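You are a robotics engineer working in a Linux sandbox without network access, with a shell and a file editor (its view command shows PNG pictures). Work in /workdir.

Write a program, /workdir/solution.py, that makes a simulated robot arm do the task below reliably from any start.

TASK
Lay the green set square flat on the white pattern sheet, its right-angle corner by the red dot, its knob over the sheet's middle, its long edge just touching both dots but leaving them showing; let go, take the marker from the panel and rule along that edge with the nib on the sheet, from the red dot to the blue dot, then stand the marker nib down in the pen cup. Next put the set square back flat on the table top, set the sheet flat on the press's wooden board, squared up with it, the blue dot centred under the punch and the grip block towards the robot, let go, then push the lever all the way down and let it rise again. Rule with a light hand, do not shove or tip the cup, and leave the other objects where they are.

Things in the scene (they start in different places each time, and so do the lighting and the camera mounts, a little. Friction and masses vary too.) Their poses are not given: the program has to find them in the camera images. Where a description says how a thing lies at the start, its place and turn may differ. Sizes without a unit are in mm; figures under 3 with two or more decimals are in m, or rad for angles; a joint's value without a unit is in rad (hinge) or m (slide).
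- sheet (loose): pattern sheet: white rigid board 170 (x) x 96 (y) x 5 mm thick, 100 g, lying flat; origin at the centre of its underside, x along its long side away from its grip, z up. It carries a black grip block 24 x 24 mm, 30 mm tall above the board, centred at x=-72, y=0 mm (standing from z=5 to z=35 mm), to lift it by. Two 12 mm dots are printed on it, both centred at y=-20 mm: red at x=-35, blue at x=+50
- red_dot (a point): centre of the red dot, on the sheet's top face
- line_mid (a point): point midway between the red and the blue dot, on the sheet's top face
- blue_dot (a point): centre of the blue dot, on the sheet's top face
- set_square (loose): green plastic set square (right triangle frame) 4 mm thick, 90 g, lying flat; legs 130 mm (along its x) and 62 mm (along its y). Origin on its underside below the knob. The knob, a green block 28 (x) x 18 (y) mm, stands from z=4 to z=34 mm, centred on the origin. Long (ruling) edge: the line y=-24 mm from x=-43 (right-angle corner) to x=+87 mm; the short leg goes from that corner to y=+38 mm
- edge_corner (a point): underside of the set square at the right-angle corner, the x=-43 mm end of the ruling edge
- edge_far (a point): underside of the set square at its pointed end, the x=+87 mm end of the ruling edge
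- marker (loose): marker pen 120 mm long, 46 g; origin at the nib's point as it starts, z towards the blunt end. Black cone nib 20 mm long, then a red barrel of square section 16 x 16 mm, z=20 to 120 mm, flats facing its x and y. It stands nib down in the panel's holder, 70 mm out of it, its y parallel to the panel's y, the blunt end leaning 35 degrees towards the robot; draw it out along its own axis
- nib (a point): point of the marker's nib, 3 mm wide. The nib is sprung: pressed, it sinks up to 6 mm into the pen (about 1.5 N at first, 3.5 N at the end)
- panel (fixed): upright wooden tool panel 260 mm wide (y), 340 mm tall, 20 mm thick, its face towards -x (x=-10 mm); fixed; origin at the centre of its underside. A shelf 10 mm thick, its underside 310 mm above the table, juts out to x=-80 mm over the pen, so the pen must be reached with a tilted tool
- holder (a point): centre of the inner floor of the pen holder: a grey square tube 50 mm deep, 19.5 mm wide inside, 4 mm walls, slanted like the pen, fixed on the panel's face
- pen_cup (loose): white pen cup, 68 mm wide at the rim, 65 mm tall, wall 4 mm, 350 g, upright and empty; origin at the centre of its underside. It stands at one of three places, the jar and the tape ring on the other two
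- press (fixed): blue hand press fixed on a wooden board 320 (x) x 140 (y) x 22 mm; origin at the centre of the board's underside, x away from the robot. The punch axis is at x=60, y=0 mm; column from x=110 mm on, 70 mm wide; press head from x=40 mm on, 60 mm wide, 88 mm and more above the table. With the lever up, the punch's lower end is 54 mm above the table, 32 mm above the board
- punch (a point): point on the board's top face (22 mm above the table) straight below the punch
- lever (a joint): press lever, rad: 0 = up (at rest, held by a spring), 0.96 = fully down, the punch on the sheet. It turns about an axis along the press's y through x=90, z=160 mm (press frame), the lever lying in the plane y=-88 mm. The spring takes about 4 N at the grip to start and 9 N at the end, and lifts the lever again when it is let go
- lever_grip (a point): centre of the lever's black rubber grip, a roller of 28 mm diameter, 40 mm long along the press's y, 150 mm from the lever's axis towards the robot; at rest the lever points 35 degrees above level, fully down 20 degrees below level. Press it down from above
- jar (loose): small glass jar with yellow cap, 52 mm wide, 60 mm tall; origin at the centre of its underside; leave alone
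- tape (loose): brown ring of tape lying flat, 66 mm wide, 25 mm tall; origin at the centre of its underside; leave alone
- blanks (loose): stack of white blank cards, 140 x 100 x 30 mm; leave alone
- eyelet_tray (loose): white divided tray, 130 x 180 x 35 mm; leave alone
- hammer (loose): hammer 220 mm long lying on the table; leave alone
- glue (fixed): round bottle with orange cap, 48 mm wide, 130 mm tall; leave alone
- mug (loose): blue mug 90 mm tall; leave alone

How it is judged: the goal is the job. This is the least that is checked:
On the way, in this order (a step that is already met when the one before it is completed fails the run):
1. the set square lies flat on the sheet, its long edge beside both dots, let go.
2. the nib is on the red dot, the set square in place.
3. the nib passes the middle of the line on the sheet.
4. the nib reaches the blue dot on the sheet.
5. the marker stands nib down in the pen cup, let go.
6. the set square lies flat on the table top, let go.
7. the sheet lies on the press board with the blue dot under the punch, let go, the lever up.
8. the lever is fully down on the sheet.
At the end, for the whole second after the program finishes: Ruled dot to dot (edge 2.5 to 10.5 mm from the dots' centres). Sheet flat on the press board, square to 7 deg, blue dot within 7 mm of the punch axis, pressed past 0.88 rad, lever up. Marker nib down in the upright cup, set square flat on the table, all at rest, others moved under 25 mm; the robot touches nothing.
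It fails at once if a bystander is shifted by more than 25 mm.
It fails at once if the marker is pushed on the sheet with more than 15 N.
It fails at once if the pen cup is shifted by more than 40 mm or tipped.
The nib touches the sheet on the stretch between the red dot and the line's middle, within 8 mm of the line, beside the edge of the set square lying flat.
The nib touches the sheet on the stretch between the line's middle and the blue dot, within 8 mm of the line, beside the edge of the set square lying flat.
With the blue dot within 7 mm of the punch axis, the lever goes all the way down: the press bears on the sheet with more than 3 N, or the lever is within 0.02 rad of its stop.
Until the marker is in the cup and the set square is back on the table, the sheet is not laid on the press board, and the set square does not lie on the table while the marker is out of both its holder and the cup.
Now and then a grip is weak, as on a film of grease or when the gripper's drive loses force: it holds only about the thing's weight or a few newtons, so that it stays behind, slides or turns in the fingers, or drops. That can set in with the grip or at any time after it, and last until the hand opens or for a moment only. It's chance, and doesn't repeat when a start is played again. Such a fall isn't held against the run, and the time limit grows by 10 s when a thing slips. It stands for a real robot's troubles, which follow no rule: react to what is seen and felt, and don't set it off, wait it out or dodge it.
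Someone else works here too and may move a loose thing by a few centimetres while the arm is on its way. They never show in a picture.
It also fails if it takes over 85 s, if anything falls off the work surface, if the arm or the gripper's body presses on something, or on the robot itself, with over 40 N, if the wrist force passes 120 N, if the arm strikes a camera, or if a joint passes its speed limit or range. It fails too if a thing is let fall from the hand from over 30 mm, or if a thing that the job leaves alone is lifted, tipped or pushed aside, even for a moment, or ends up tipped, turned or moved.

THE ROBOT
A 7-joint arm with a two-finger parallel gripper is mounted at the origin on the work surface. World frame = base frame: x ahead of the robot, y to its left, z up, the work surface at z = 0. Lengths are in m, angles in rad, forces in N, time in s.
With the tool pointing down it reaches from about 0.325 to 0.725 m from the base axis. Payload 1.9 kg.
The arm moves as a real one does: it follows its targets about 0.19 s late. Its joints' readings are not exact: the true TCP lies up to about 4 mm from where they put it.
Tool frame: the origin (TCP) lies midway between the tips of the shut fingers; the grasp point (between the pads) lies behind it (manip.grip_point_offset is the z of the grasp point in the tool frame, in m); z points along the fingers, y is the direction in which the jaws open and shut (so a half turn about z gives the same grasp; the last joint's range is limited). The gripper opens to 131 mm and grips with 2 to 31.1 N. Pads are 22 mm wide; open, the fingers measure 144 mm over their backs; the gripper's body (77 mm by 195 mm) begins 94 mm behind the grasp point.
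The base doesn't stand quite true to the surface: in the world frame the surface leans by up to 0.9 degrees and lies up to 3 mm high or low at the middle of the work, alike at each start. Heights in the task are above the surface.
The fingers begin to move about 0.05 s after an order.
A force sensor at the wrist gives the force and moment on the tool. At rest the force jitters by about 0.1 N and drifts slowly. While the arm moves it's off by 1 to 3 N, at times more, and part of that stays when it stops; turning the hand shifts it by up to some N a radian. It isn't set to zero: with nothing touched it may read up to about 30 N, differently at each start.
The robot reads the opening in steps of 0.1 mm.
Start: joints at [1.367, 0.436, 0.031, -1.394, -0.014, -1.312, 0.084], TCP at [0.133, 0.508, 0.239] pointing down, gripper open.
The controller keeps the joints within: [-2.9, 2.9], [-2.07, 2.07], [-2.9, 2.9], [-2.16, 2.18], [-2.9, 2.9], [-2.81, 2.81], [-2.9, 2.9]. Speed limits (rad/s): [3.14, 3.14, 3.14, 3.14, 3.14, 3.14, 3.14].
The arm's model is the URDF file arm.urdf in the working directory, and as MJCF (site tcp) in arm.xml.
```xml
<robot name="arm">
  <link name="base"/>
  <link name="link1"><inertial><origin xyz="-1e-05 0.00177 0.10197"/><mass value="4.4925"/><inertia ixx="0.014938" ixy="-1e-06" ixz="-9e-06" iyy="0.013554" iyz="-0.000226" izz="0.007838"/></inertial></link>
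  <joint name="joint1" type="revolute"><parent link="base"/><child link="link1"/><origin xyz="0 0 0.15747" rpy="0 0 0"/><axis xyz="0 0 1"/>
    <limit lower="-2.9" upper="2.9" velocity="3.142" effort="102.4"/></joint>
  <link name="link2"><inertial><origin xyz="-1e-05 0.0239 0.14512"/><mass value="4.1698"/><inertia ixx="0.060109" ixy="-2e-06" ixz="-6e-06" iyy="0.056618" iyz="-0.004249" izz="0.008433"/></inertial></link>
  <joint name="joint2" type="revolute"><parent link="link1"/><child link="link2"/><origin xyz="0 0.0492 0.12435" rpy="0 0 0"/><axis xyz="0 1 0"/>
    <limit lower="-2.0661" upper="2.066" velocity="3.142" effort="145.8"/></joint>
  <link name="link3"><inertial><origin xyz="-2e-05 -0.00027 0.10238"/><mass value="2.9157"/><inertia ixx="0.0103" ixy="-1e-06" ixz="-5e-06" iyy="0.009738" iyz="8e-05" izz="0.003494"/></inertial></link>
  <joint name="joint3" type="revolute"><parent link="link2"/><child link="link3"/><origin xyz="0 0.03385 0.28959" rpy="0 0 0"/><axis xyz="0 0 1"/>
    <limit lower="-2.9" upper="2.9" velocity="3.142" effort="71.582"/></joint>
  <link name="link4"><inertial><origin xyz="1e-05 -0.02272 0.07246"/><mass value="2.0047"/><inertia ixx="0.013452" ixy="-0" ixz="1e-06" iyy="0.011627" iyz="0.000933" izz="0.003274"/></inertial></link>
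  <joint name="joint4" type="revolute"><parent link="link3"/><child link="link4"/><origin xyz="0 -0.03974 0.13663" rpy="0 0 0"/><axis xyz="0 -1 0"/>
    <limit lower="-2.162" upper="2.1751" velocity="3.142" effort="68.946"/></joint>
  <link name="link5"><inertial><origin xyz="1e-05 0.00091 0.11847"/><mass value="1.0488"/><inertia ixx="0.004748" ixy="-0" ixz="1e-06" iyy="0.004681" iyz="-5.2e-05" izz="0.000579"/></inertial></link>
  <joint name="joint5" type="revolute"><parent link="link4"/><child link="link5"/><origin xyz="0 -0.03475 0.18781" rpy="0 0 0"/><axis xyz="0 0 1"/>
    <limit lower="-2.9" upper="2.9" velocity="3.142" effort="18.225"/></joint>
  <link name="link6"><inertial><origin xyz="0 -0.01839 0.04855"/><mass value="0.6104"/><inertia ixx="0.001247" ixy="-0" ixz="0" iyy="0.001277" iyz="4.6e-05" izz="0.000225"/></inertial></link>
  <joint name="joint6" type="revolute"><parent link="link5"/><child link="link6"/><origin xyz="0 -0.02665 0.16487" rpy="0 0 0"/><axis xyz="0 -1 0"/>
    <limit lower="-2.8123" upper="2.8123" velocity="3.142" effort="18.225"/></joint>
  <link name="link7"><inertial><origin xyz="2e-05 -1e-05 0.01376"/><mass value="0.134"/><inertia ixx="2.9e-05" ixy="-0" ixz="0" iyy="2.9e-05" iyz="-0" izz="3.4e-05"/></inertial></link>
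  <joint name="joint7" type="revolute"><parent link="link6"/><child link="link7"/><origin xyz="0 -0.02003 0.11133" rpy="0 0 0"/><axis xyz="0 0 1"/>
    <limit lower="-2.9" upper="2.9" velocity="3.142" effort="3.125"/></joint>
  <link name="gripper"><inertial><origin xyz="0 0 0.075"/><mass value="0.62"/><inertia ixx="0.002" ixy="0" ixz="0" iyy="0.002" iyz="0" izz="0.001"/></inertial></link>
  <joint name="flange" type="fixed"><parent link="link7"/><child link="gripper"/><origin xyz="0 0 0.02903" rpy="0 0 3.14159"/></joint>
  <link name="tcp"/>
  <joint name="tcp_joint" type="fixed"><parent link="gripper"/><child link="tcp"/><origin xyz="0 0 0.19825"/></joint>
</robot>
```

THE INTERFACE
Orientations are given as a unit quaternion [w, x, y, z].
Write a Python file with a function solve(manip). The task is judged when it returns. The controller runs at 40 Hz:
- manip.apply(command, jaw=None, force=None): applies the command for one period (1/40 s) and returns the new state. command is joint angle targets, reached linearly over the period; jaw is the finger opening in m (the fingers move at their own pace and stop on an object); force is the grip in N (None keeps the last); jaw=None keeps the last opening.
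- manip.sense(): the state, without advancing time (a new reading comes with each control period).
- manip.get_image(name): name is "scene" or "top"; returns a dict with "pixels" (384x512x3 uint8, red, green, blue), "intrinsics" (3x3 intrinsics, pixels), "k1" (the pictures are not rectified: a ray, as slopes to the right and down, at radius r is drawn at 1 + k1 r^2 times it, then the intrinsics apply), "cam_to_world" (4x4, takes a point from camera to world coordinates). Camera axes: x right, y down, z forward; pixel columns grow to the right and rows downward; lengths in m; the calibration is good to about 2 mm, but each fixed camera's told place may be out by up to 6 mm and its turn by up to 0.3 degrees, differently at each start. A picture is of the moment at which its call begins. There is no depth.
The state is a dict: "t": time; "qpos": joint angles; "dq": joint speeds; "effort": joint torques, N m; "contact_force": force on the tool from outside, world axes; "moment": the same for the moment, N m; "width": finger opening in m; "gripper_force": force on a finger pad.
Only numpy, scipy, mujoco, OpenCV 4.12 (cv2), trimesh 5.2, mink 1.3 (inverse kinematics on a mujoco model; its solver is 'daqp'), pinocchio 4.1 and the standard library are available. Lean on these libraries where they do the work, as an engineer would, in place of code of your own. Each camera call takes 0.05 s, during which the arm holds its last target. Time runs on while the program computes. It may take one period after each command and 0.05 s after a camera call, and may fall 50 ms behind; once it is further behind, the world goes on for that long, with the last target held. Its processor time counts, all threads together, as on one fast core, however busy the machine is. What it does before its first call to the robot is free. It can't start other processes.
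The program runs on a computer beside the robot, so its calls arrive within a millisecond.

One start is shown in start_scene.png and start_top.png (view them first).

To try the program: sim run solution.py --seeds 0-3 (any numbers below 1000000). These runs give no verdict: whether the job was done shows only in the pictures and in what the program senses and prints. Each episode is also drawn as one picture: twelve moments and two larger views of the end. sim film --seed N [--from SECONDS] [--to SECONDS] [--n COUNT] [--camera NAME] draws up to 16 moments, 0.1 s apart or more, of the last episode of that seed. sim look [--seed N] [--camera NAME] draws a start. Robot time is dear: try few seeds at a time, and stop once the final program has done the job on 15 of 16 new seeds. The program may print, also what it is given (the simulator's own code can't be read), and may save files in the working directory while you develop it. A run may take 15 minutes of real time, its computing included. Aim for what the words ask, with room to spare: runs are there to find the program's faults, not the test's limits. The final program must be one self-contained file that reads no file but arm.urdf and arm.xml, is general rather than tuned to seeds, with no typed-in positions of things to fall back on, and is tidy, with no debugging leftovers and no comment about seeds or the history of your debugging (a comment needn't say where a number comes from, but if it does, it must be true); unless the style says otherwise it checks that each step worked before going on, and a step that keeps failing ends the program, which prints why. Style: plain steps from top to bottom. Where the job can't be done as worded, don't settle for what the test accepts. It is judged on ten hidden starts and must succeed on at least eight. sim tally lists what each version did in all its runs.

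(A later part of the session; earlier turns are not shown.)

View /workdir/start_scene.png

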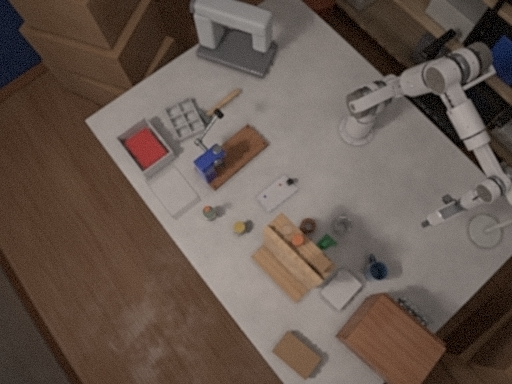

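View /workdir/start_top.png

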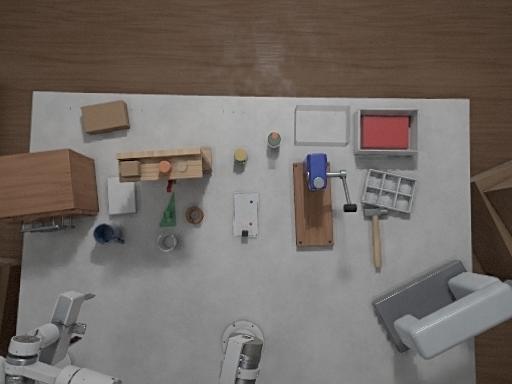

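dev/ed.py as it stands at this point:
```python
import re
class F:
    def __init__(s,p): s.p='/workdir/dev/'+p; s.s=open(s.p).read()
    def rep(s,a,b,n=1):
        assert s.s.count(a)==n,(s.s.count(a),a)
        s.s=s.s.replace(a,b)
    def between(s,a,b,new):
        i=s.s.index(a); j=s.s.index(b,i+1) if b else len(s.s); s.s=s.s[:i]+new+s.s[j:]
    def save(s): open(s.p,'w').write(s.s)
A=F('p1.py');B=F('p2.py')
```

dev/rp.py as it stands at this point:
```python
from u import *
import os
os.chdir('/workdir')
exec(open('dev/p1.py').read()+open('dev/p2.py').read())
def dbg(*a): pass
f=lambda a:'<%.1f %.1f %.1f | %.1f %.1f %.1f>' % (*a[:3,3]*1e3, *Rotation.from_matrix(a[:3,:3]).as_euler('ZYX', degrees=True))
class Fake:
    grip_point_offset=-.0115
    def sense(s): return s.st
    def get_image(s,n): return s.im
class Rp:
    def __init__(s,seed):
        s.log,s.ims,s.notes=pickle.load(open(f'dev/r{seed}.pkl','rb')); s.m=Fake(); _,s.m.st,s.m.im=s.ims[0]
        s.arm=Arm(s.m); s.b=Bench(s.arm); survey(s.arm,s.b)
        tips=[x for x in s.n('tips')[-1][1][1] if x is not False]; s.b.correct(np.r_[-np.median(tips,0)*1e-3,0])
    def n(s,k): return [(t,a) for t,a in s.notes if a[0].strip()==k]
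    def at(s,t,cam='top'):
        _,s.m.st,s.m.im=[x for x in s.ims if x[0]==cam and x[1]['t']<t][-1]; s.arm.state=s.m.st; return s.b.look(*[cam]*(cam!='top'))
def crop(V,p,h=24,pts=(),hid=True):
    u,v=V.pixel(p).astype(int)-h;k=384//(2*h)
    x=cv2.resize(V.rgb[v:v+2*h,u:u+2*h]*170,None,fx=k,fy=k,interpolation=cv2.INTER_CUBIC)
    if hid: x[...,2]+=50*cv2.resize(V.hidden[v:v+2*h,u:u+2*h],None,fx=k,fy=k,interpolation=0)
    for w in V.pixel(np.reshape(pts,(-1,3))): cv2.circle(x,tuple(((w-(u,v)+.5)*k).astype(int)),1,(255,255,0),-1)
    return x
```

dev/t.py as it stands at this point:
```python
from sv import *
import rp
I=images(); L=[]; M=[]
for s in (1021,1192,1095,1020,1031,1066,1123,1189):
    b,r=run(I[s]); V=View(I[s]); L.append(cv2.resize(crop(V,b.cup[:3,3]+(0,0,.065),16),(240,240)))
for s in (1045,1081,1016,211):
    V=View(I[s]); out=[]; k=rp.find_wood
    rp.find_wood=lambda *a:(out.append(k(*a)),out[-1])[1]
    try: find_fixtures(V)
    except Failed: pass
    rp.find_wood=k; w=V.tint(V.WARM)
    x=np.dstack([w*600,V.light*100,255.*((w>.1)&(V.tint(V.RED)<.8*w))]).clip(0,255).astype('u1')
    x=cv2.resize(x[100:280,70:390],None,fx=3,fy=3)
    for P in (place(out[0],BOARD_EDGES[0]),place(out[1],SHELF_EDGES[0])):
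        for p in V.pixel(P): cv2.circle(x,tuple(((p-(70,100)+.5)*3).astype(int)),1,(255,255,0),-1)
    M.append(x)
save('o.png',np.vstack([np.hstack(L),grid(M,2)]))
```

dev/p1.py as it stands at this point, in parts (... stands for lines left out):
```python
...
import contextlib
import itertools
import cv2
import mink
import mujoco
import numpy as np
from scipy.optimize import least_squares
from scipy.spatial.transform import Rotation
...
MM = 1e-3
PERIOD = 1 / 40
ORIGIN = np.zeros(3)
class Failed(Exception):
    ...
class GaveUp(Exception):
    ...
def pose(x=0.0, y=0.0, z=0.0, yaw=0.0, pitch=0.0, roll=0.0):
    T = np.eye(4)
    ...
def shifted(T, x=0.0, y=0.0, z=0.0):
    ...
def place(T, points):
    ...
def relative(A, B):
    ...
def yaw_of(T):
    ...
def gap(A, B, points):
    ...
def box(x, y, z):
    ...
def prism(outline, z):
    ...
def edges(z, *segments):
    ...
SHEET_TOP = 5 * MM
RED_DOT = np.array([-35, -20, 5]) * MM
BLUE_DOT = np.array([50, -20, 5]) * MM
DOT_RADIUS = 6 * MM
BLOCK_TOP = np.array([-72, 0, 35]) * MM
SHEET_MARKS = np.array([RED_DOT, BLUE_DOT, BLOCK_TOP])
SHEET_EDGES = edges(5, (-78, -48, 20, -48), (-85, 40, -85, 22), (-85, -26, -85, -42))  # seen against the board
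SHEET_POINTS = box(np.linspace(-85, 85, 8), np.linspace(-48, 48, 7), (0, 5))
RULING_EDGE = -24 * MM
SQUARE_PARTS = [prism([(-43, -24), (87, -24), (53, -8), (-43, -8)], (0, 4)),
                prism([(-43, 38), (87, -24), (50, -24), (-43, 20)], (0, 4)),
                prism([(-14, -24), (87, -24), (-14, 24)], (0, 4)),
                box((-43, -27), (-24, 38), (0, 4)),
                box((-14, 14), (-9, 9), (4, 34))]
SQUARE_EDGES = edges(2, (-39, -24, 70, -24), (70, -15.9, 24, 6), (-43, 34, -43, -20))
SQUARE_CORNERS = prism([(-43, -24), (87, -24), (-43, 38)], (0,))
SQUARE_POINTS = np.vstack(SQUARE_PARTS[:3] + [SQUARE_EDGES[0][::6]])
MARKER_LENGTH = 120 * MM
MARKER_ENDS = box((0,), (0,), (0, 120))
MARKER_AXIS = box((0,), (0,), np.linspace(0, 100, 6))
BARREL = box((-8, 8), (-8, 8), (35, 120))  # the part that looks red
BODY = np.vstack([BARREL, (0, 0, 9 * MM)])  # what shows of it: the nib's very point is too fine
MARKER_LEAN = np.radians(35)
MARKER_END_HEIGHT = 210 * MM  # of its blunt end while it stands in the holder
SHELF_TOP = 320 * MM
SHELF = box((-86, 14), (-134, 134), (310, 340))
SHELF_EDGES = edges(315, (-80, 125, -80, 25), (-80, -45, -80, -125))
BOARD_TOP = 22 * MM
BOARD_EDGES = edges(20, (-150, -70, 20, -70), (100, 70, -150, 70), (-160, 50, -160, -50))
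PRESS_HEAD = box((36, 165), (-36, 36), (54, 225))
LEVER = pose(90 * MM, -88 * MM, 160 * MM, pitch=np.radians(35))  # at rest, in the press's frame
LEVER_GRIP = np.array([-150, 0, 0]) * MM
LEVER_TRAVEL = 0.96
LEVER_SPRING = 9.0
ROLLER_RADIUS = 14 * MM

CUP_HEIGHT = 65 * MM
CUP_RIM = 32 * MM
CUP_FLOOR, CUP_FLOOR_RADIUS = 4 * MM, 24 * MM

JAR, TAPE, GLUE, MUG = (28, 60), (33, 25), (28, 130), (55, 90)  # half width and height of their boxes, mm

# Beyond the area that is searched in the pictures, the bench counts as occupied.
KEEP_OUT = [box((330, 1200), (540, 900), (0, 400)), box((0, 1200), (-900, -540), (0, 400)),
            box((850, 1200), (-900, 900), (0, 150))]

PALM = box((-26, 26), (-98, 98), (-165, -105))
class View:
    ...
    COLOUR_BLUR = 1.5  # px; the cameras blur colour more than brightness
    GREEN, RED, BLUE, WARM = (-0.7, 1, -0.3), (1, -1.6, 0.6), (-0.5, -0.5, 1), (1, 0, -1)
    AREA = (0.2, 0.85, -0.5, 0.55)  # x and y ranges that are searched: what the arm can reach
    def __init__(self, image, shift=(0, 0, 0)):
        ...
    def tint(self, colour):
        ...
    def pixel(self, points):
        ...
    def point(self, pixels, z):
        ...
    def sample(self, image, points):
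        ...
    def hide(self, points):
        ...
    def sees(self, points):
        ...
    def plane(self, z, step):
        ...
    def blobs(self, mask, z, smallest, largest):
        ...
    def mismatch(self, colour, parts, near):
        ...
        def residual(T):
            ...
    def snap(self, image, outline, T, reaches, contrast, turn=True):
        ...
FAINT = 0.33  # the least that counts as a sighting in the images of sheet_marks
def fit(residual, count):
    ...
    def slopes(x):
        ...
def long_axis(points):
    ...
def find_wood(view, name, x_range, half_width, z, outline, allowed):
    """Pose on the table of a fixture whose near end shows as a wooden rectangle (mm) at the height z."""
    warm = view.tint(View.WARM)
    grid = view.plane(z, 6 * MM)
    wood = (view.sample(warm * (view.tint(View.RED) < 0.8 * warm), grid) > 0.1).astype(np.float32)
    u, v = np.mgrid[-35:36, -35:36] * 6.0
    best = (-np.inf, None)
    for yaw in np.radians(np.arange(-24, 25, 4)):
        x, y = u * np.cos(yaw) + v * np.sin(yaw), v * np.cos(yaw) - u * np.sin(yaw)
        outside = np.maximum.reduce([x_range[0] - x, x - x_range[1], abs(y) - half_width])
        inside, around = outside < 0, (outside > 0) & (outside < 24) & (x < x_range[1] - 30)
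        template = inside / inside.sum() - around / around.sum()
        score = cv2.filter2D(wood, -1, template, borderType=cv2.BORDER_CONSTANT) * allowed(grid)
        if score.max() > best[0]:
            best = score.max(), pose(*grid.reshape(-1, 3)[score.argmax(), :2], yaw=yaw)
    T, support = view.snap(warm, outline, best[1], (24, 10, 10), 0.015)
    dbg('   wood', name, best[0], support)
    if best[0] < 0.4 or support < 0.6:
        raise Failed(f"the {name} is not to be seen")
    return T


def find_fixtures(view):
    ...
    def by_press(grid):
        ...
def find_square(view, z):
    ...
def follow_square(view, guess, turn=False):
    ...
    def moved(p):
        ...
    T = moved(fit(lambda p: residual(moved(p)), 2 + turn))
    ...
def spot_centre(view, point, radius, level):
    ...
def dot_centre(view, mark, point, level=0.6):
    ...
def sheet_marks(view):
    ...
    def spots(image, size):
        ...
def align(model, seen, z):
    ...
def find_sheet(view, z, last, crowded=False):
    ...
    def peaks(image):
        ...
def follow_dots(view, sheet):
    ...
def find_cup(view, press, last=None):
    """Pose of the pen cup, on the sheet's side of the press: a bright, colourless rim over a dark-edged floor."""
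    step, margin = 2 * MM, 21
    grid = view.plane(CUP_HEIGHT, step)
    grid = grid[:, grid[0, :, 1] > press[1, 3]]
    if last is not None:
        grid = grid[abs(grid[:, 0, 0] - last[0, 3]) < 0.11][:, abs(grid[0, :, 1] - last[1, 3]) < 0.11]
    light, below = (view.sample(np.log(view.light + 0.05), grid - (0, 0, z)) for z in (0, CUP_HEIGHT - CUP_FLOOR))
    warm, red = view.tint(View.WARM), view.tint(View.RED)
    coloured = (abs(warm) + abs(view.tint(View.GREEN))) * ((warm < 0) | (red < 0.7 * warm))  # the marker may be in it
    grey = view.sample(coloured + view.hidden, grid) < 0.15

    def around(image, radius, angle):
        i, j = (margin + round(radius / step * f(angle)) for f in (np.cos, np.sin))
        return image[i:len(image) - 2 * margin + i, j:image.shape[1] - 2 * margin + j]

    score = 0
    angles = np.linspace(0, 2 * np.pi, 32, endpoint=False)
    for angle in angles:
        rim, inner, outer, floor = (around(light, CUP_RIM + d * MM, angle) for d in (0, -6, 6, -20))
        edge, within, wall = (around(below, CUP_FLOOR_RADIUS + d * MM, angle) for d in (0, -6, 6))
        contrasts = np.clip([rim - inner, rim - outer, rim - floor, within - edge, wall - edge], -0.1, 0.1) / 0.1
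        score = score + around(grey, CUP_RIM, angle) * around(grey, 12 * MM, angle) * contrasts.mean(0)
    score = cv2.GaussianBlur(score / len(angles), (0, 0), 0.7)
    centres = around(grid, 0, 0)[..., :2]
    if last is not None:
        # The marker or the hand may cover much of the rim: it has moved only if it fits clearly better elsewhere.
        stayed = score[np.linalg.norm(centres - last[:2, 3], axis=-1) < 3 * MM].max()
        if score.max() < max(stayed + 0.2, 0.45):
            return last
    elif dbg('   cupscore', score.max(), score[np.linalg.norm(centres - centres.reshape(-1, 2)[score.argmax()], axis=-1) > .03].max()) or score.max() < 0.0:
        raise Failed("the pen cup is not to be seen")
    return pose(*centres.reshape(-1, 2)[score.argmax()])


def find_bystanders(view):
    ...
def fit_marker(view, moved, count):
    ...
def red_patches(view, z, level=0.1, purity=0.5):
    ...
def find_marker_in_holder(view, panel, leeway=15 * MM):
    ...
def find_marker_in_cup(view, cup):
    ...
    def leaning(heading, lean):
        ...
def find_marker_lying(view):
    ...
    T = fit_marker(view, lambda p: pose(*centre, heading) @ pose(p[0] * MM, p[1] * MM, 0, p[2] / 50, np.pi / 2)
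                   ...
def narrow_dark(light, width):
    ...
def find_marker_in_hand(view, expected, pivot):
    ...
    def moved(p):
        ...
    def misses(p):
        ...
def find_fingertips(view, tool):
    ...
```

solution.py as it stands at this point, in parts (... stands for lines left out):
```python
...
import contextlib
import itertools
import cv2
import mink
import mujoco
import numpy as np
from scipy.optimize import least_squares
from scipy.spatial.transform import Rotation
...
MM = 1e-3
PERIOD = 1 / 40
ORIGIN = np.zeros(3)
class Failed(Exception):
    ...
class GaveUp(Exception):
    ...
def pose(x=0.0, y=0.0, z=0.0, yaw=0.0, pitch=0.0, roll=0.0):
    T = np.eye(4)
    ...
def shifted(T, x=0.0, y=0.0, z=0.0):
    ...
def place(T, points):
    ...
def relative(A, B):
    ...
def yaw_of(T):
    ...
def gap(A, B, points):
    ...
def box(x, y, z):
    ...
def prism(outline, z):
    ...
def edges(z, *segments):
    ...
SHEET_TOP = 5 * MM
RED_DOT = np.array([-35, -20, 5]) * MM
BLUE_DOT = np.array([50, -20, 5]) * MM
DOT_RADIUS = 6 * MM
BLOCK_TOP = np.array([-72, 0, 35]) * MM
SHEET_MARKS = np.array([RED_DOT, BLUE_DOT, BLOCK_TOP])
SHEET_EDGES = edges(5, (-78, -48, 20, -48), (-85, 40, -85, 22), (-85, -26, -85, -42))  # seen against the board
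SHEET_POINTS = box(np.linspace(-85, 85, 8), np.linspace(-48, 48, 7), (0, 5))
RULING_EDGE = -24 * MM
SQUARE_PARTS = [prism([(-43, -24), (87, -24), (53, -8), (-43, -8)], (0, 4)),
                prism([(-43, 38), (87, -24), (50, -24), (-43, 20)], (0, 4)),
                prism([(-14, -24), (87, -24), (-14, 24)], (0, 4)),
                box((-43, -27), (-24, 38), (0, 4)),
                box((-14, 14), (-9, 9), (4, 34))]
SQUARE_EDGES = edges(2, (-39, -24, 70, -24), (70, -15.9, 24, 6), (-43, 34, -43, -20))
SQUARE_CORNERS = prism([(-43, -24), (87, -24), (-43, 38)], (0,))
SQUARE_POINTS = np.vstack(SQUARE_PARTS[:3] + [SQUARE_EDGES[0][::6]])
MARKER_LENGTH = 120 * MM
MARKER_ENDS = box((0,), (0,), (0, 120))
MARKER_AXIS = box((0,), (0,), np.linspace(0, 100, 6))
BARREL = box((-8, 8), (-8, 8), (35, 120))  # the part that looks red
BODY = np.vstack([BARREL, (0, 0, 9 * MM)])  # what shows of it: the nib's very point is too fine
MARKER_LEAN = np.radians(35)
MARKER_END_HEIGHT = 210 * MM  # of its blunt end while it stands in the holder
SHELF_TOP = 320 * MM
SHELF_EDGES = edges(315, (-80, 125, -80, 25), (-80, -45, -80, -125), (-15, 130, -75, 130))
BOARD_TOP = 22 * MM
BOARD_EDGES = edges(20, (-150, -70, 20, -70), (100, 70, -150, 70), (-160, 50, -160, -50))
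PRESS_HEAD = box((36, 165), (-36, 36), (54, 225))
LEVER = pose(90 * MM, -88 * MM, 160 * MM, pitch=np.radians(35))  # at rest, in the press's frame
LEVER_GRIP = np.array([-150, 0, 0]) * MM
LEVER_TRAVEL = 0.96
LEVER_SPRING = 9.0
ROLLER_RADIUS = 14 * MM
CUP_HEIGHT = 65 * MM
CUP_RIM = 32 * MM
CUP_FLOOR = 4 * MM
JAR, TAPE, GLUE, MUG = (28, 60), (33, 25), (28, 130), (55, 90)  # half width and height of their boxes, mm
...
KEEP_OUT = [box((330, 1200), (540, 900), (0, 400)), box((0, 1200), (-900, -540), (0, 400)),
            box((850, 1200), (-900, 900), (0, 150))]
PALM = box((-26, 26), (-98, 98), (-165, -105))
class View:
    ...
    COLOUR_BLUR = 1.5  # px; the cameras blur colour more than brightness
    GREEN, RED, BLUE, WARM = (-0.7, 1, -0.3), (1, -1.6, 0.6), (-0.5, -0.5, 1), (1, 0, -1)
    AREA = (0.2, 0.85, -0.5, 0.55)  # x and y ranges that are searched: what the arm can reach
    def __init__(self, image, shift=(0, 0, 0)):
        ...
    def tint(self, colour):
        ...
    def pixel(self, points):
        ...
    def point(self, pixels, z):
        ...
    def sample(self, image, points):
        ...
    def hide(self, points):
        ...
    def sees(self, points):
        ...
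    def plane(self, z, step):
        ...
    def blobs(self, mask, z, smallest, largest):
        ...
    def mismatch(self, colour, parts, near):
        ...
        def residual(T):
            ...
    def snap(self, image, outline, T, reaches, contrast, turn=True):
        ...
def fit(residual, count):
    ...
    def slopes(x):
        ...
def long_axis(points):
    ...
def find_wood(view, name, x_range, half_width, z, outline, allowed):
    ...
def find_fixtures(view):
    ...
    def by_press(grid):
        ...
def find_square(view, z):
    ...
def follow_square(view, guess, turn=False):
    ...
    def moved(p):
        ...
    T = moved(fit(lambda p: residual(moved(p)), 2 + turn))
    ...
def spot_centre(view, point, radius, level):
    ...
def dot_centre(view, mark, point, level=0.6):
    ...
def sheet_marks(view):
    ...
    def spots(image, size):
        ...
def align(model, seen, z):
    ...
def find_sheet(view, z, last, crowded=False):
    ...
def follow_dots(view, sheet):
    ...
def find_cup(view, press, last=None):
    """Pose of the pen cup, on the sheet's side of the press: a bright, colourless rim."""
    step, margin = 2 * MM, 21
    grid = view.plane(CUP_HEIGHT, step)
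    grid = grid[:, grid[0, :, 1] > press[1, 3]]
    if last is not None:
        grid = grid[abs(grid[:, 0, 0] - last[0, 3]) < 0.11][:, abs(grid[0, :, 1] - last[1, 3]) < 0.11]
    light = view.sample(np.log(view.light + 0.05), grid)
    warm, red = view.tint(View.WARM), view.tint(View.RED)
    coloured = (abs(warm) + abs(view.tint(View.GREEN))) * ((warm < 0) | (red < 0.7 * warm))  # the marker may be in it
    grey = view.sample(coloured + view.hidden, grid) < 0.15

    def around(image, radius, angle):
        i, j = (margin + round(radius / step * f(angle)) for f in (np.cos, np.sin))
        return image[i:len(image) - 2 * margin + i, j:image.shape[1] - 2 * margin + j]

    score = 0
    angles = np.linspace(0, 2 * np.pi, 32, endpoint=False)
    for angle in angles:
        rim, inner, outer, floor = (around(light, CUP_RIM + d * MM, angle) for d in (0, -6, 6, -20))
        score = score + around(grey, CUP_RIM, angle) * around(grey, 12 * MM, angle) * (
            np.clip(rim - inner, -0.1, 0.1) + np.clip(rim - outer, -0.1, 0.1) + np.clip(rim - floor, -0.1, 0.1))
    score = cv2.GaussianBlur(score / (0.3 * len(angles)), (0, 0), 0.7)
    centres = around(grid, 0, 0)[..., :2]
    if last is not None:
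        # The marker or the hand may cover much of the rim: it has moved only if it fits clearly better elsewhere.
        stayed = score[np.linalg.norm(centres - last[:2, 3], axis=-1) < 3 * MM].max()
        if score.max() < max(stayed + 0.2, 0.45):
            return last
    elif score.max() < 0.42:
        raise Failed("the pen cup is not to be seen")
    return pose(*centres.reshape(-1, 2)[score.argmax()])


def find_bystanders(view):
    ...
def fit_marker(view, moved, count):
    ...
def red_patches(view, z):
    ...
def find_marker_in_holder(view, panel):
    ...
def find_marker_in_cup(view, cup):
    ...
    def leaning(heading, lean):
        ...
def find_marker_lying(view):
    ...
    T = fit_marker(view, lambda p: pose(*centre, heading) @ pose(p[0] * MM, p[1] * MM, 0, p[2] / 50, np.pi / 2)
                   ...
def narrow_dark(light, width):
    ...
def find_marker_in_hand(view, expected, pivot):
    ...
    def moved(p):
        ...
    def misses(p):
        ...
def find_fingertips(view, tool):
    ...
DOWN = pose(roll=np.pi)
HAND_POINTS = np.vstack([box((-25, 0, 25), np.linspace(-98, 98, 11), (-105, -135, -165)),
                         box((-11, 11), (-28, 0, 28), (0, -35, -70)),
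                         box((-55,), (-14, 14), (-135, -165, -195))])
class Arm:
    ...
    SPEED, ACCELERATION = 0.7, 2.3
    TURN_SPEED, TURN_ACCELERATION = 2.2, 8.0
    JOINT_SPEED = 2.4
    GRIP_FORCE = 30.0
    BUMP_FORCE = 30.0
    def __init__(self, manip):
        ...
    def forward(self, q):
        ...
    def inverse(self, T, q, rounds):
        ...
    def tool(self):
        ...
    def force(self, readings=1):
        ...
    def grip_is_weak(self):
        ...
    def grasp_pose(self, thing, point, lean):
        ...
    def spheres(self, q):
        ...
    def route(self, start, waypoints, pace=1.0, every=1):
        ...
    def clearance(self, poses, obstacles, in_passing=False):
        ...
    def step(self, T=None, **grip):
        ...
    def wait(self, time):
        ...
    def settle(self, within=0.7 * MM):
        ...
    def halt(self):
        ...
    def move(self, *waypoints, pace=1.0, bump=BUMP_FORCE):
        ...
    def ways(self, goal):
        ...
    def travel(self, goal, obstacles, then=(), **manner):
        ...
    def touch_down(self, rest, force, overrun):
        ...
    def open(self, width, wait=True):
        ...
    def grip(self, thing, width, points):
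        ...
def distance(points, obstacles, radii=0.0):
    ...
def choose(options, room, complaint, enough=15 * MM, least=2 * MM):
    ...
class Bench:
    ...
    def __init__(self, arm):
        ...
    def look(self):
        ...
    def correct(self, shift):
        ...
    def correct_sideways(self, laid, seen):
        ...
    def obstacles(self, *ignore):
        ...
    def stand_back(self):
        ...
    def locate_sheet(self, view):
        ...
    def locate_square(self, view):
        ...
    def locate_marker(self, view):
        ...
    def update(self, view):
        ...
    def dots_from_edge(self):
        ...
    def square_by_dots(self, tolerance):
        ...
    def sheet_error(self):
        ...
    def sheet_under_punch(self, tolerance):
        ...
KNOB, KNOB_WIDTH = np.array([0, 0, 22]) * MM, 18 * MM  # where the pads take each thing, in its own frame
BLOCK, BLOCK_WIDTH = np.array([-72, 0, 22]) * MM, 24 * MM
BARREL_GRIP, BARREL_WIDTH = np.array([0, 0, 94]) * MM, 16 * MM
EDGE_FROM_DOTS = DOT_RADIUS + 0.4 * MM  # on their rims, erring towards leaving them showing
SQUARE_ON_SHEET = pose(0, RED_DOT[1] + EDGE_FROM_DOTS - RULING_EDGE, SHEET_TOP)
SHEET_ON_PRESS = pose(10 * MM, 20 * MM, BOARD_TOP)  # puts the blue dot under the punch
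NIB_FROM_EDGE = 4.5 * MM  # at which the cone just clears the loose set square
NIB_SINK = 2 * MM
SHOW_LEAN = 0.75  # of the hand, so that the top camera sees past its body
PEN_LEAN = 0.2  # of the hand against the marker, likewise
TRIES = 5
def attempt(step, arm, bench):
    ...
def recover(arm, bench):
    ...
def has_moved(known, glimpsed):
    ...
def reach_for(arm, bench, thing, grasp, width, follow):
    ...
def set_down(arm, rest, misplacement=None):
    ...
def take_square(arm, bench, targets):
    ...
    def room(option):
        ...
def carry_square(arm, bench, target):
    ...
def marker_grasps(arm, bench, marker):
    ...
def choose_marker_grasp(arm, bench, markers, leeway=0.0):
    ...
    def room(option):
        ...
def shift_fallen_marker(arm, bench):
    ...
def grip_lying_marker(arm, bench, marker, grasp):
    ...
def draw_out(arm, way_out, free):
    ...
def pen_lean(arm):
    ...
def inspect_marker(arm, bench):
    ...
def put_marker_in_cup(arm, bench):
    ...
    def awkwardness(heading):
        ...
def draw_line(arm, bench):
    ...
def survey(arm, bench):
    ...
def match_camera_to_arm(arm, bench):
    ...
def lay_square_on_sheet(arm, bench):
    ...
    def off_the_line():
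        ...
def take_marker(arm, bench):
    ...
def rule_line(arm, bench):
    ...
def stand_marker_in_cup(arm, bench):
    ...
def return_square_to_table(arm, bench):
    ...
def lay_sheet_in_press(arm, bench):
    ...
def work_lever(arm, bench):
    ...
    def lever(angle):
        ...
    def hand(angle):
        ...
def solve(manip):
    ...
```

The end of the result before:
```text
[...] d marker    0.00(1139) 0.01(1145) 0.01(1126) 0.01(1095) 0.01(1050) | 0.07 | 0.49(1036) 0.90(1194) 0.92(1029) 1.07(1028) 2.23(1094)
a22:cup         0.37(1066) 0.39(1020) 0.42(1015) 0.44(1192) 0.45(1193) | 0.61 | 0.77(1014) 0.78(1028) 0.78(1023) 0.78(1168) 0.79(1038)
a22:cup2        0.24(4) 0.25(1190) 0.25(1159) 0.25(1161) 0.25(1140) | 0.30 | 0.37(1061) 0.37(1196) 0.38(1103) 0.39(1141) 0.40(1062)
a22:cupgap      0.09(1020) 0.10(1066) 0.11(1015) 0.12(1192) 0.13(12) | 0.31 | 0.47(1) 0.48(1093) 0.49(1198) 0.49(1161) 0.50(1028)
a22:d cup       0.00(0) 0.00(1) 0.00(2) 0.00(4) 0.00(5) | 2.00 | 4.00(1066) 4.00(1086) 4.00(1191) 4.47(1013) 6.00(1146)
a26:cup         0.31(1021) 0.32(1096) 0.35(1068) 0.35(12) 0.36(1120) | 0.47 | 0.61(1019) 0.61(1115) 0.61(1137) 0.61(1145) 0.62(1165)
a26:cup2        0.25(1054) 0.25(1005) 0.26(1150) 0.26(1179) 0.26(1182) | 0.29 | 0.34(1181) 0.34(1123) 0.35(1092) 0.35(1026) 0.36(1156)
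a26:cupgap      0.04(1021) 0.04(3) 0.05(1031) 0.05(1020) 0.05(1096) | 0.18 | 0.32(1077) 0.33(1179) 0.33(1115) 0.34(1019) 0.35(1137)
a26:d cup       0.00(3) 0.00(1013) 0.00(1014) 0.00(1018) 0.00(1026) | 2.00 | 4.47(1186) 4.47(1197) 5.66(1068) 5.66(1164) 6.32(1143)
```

```bash
cd /workdir/dev; export OMP_NUM_THREADS=1 OPENBLAS_NUM_THREADS=1
python3 sv2.py 21 > a21 & python3 sv2.py 20 > a20; wait; grep cup a21 a20
python3 - <<'E'
from ed import *
A.rep('4 * MM, 24 * MM\n','4 * MM, 21.5 * MM\n')
A.between("    elif dbg('   cupscore'","        raise Failed(\"the pen cup","    elif score.max() < 0.32:\n")
A.rep("        if score.max() < max(stayed + 0.2, 0.45):","        dbg('   cupstay', stayed, score.max())\n        if score.max() < max(stayed + 0.17, 0.38):")
A.rep('best[0] < 0.4 or support < 0.6','best[0] < 0.55 or support < 0.5')
A.save()
E
cat > t.py <<'E'
from rp import *
import rp,time
for s in (0,2,4,5,7,8,9,10,11,12,13,103,207):
    R=Rp(s); b=R.b; out=[]; prev=None
    for t,a in R.n('seen')[1:]:
        V=R.at(t+.01); b.sheet,b.square,b.cup=a[1:4]; R.arm.held=np.eye(4) if a[4]=='hand' else None
        c=[]; rp.dbg=lambda k,*v: c.extend(v) if 'cupstay' in k else 0
        t0=time.process_time()
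        try: b.update(V); out.append('%.0f:[%.1f %.1f %.0f %s%.0f n%d c%.2f/%.2f %dms]'%(t,gap(b.sheet,a[1],SHEET_MARKS)*1e3,gap(b.square,a[2],ORIGIN)*1e3,gap(b.cup,a[3],ORIGIN)*1e3,'' if b.marker_place==a[4] else 'WRONG',gap(b.marker,a[5],MARKER_ENDS)*1e3,len(b.bystanders),*c,1e3*(time.process_time()-t0)))
        except Failed as e: out.append('%.0f:FAIL %s'%(t,e))
    for t,a in R.n('cup'):
        c=[]; find_cup(R.at(t+.01),b.press,b.cup); out.append('hover c%.2f/%.2f'%tuple(c))
    print(s,*out)
E
python3 t.py
```

```text
a21:cup         0.39(1020) 0.44(1066) 0.44(1015) 0.47(1184) 0.47(1193) | 0.66 | 0.81(1028) 0.81(1198) 0.82(1014) 0.83(1168) 0.85(1038)
a21:cup2        0.24(1190) 0.25(1018) 0.25(1161) 0.25(1010) 0.25(1080) | 0.30 | 0.38(1038) 0.38(1009) 0.38(1061) 0.40(1062) 0.41(1141)
a21:cupgap      0.08(1020) 0.13(1062) 0.13(1015) 0.16(1013) 0.16(1066) | 0.35 | 0.52(1198) 0.52(1014) 0.52(1168) 0.54(1028) 0.54(1161)
a21:d cup       0.00(1) 0.00(4) 0.00(5) 0.00(9) 0.00(10) | 2.00 | 4.00(1086) 4.47(1013) 4.47(1039) 6.00(1146) 6.32(1191)
a20:cup         0.37(1020) 0.47(1066) 0.47(1184) 0.48(1015) 0.48(1063) | 0.69 | 0.83(1198) 0.83(1168) 0.84(9) 0.84(1014) 0.86(1038)
a20:cup2        0.25(1018) 0.25(1126) 0.25(1159) 0.25(1161) 0.26(1006) | 0.31 | 0.39(1038) 0.39(1061) 0.40(1062) 0.40(1009) 0.42(1141)
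a20:cupgap      0.05(1020) 0.14(1013) 0.14(1062) 0.16(1015) 0.17(1192) | 0.38 | 0.53(9) 0.54(1014) 0.54(1198) 0.54(1078) 0.54(1161)
a20:d cup       0.00(1) 0.00(5) 0.00(9) 0.00(13) 0.00(1006) | 2.00 | 4.47(1073) 4.47(1129) 6.00(1086) 6.32(1191) 8.00(1146)
0 12:[0.0 0.0 0 0 n3 c0.58/0.58 88ms] 31:[0.0 0.5 0 0 n3 c0.42/0.42 82ms] 39:[0.5 0.5 0 0 n3 c0.42/0.42 77ms] 46:[0.5 0.5 0 0 n4 c0.43/0.43 113ms] 53:[1.1 1.0 0 1 n4 c0.43/0.43 105ms] hover c0.60/0.60
2 7:[0.0 0.0 0 2 n5 c0.59/0.59 74ms] 16:[0.0 0.0 0 2 n5 c0.59/0.59 79ms] 34:[3.7 1.6 0 2 n5 c0.43/0.43 76ms] 42:[1.6 1.6 0 2 n5 c0.42/0.43 70ms] 50:[2.2 1.6 0 2 n6 c0.48/0.48 102ms] 57:[2.6 3.0 0 4 n6 c0.42/0.48 107ms] hover c0.46/0.53
4 14:[0.0 0.0 0 2 n4 c0.61/0.61 72ms] 15:[5.2 2.7 0 4 n4 c0.61/0.61 72ms] 19:[5.0 2.7 0 3 n4 c0.61/0.61 78ms] 26:[5.5 2.7 0 3 n4 c0.61/0.61 77ms] 45:[5.5 2.5 0 4 n4 c0.46/0.50 82ms] 53:[2.5 2.5 0 5 n4 c0.46/0.49 67ms] 61:[3.7 2.5 0 4 n5 c0.36/0.37 110ms] 69:[3.9 2.3 0 3 n5 c0.40/0.40 106ms] hover c0.50/0.50
5 9:[0.0 0.0 0 0 n5 c0.56/0.56 69ms] 18:[0.0 0.0 0 1 n5 c0.56/0.56 97ms] 26:[0.0 0.6 0 WRONG1 n5 c0.56/0.56 85ms] 35:[0.0 0.6 0 5 n5 c0.53/0.53 83ms] 58:[0.0 0.6 0 9 n5 c0.57/0.57 85ms] 66:[0.6 0.6 0 8 n5 c0.55/0.55 71ms] 73:[0.6 0.6 0 9 n6 c0.55/0.55 120ms] 81:[0.2 0.2 0 7 n6 c0.54/0.54 113ms] hover c0.49/0.57 hover c0.58/0.58
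7 11:[0.0 0.0 0 1 n5 c0.55/0.55 81ms] 30:[0.0 0.6 0 5 n5 c0.41/0.41 93ms] 34:[0.0 0.6 0 5 n5 c0.40/0.40 95ms] 42:[0.6 0.6 0 5 n5 c0.41/0.41 72ms] 49:[0.6 0.6 0 5 n6 c0.39/0.39 100ms] 56:[0.6 0.6 0 8 n6 c0.41/0.41 102ms] hover c0.57/0.57
8 6:[0.0 0.1 0 0 n4 c0.49/0.49 70ms] 14:[0.0 0.1 0 1 n4 c0.64/0.64 83ms] 30:[0.0 0.5 0 WRONG1 n4 c0.64/0.64 79ms] 37:[0.0 0.5 0 13 n4 c0.45/0.45 93ms] 46:[0.5 0.5 0 13 n4 c0.39/0.39 83ms] 53:[0.5 0.5 0 8 n5 c0.48/0.48 155ms] 61:[0.7 0.7 0 13 n5 c0.48/0.48 147ms] hover c0.64/0.64
9 7:[0.1 0.1 0 0 n5 c0.73/0.73 79ms] 14:[0.0 0.1 0 1 n5 c0.73/0.73 91ms] 19:[0.0 1.0 0 6 n5 c0.73/0.73 95ms] 38:[0.0 1.0 0 5 n5 c0.59/0.59 96ms] 45:[1.0 1.0 0 4 n5 c0.58/0.58 93ms] 52:[1.0 1.0 0 5 n6 c0.58/0.58 123ms] 60:[0.9 0.9 0 6 n6 c0.59/0.59 109ms] hover c0.72/0.72
10 10:[0.0 0.0 0 0 n4 c0.60/0.60 75ms] 17:[0.0 0.6 0 1 n4 c0.59/0.59 85ms] 26:[0.0 0.6 0 1 n4 c0.59/0.59 90ms] 51:[0.0 0.6 0 0 n4 c0.47/0.47 85ms] 59:[0.6 0.6 0 0 n4 c0.46/0.46 75ms] 66:[0.6 0.6 0 0 n5 c0.47/0.47 110ms] 73:[1.1 1.1 0 1 n5 c0.48/0.48 112ms] hover c0.40/0.42
11 13:[0.0 0.0 0 1 n4 c0.60/0.60 74ms] 20:[0.0 1.4 0 WRONG2 n4 c0.60/0.60 70ms] 28:[0.0 1.4 0 8 n4 c0.60/0.60 77ms] 48:[0.0 1.4 0 9 n4 c0.57/0.57 81ms] 56:[1.4 1.4 0 9 n4 c0.57/0.57 73ms] 63:[1.4 1.4 0 37 n5 c0.27/0.41 111ms] 63:[1.5 1.4 0 37 n5 c0.26/0.42 115ms] 70:[1.4 1.4 0 26 n5 c0.29/0.41 113ms] 77:[2.4 2.4 0 3 n5 c0.47/0.47 114ms] hover c0.50/0.50 hover c0.51/0.51
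12 12:[0.0 0.0 0 0 n4 c0.49/0.49 66ms] 17:[0.0 1.1 0 8 n4 c0.48/0.48 68ms] 37:[0.0 1.1 0 13 n4 c0.37/0.37 67ms] 44:[1.1 1.1 0 14 n4 c0.35/0.35 66ms] 51:[1.2 1.1 0 14 n5 c0.37/0.37 90ms] 58:[2.0 1.9 0 14 n5 c0.36/0.36 96ms] hover c0.47/0.48
13 12:[0.0 0.0 0 0 n4 c0.60/0.60 66ms] 32:[2.9 2.2 0 3 n4 c0.41/0.44 73ms] 39:[2.2 2.2 0 3 n4 c0.40/0.44 64ms] 44:[2.2 2.2 0 3 n4 c0.42/0.46 64ms] 50:[2.2 2.2 0 3 n5 c0.41/0.44 81ms] 58:[1.3 1.3 0 2 n5 c0.45/0.45 92ms] hover c0.57/0.57
103 10:[0.0 0.0 0 0 n5 c0.54/0.54 65ms] 17:[0.0 0.0 0 0 n5 c0.54/0.54 78ms] 37:[0.0 0.3 0 0 n5 c0.44/0.44 92ms] 43:[0.0 0.3 0 0 n5 c0.43/0.43 99ms] 51:[0.3 0.3 0 0 n5 c0.46/0.46 69ms] 58:[0.3 0.3 0 0 n5 c0.45/0.45 63ms] 65:[0.3 0.3 0 0 n6 c0.46/0.46 100ms] 72:[2.0 1.8 0 1 n6 c0.46/0.46 103ms] hover c0.47/0.47
207 12:[0.0 0.0 0 0 n5 c0.65/0.65 69ms]
```

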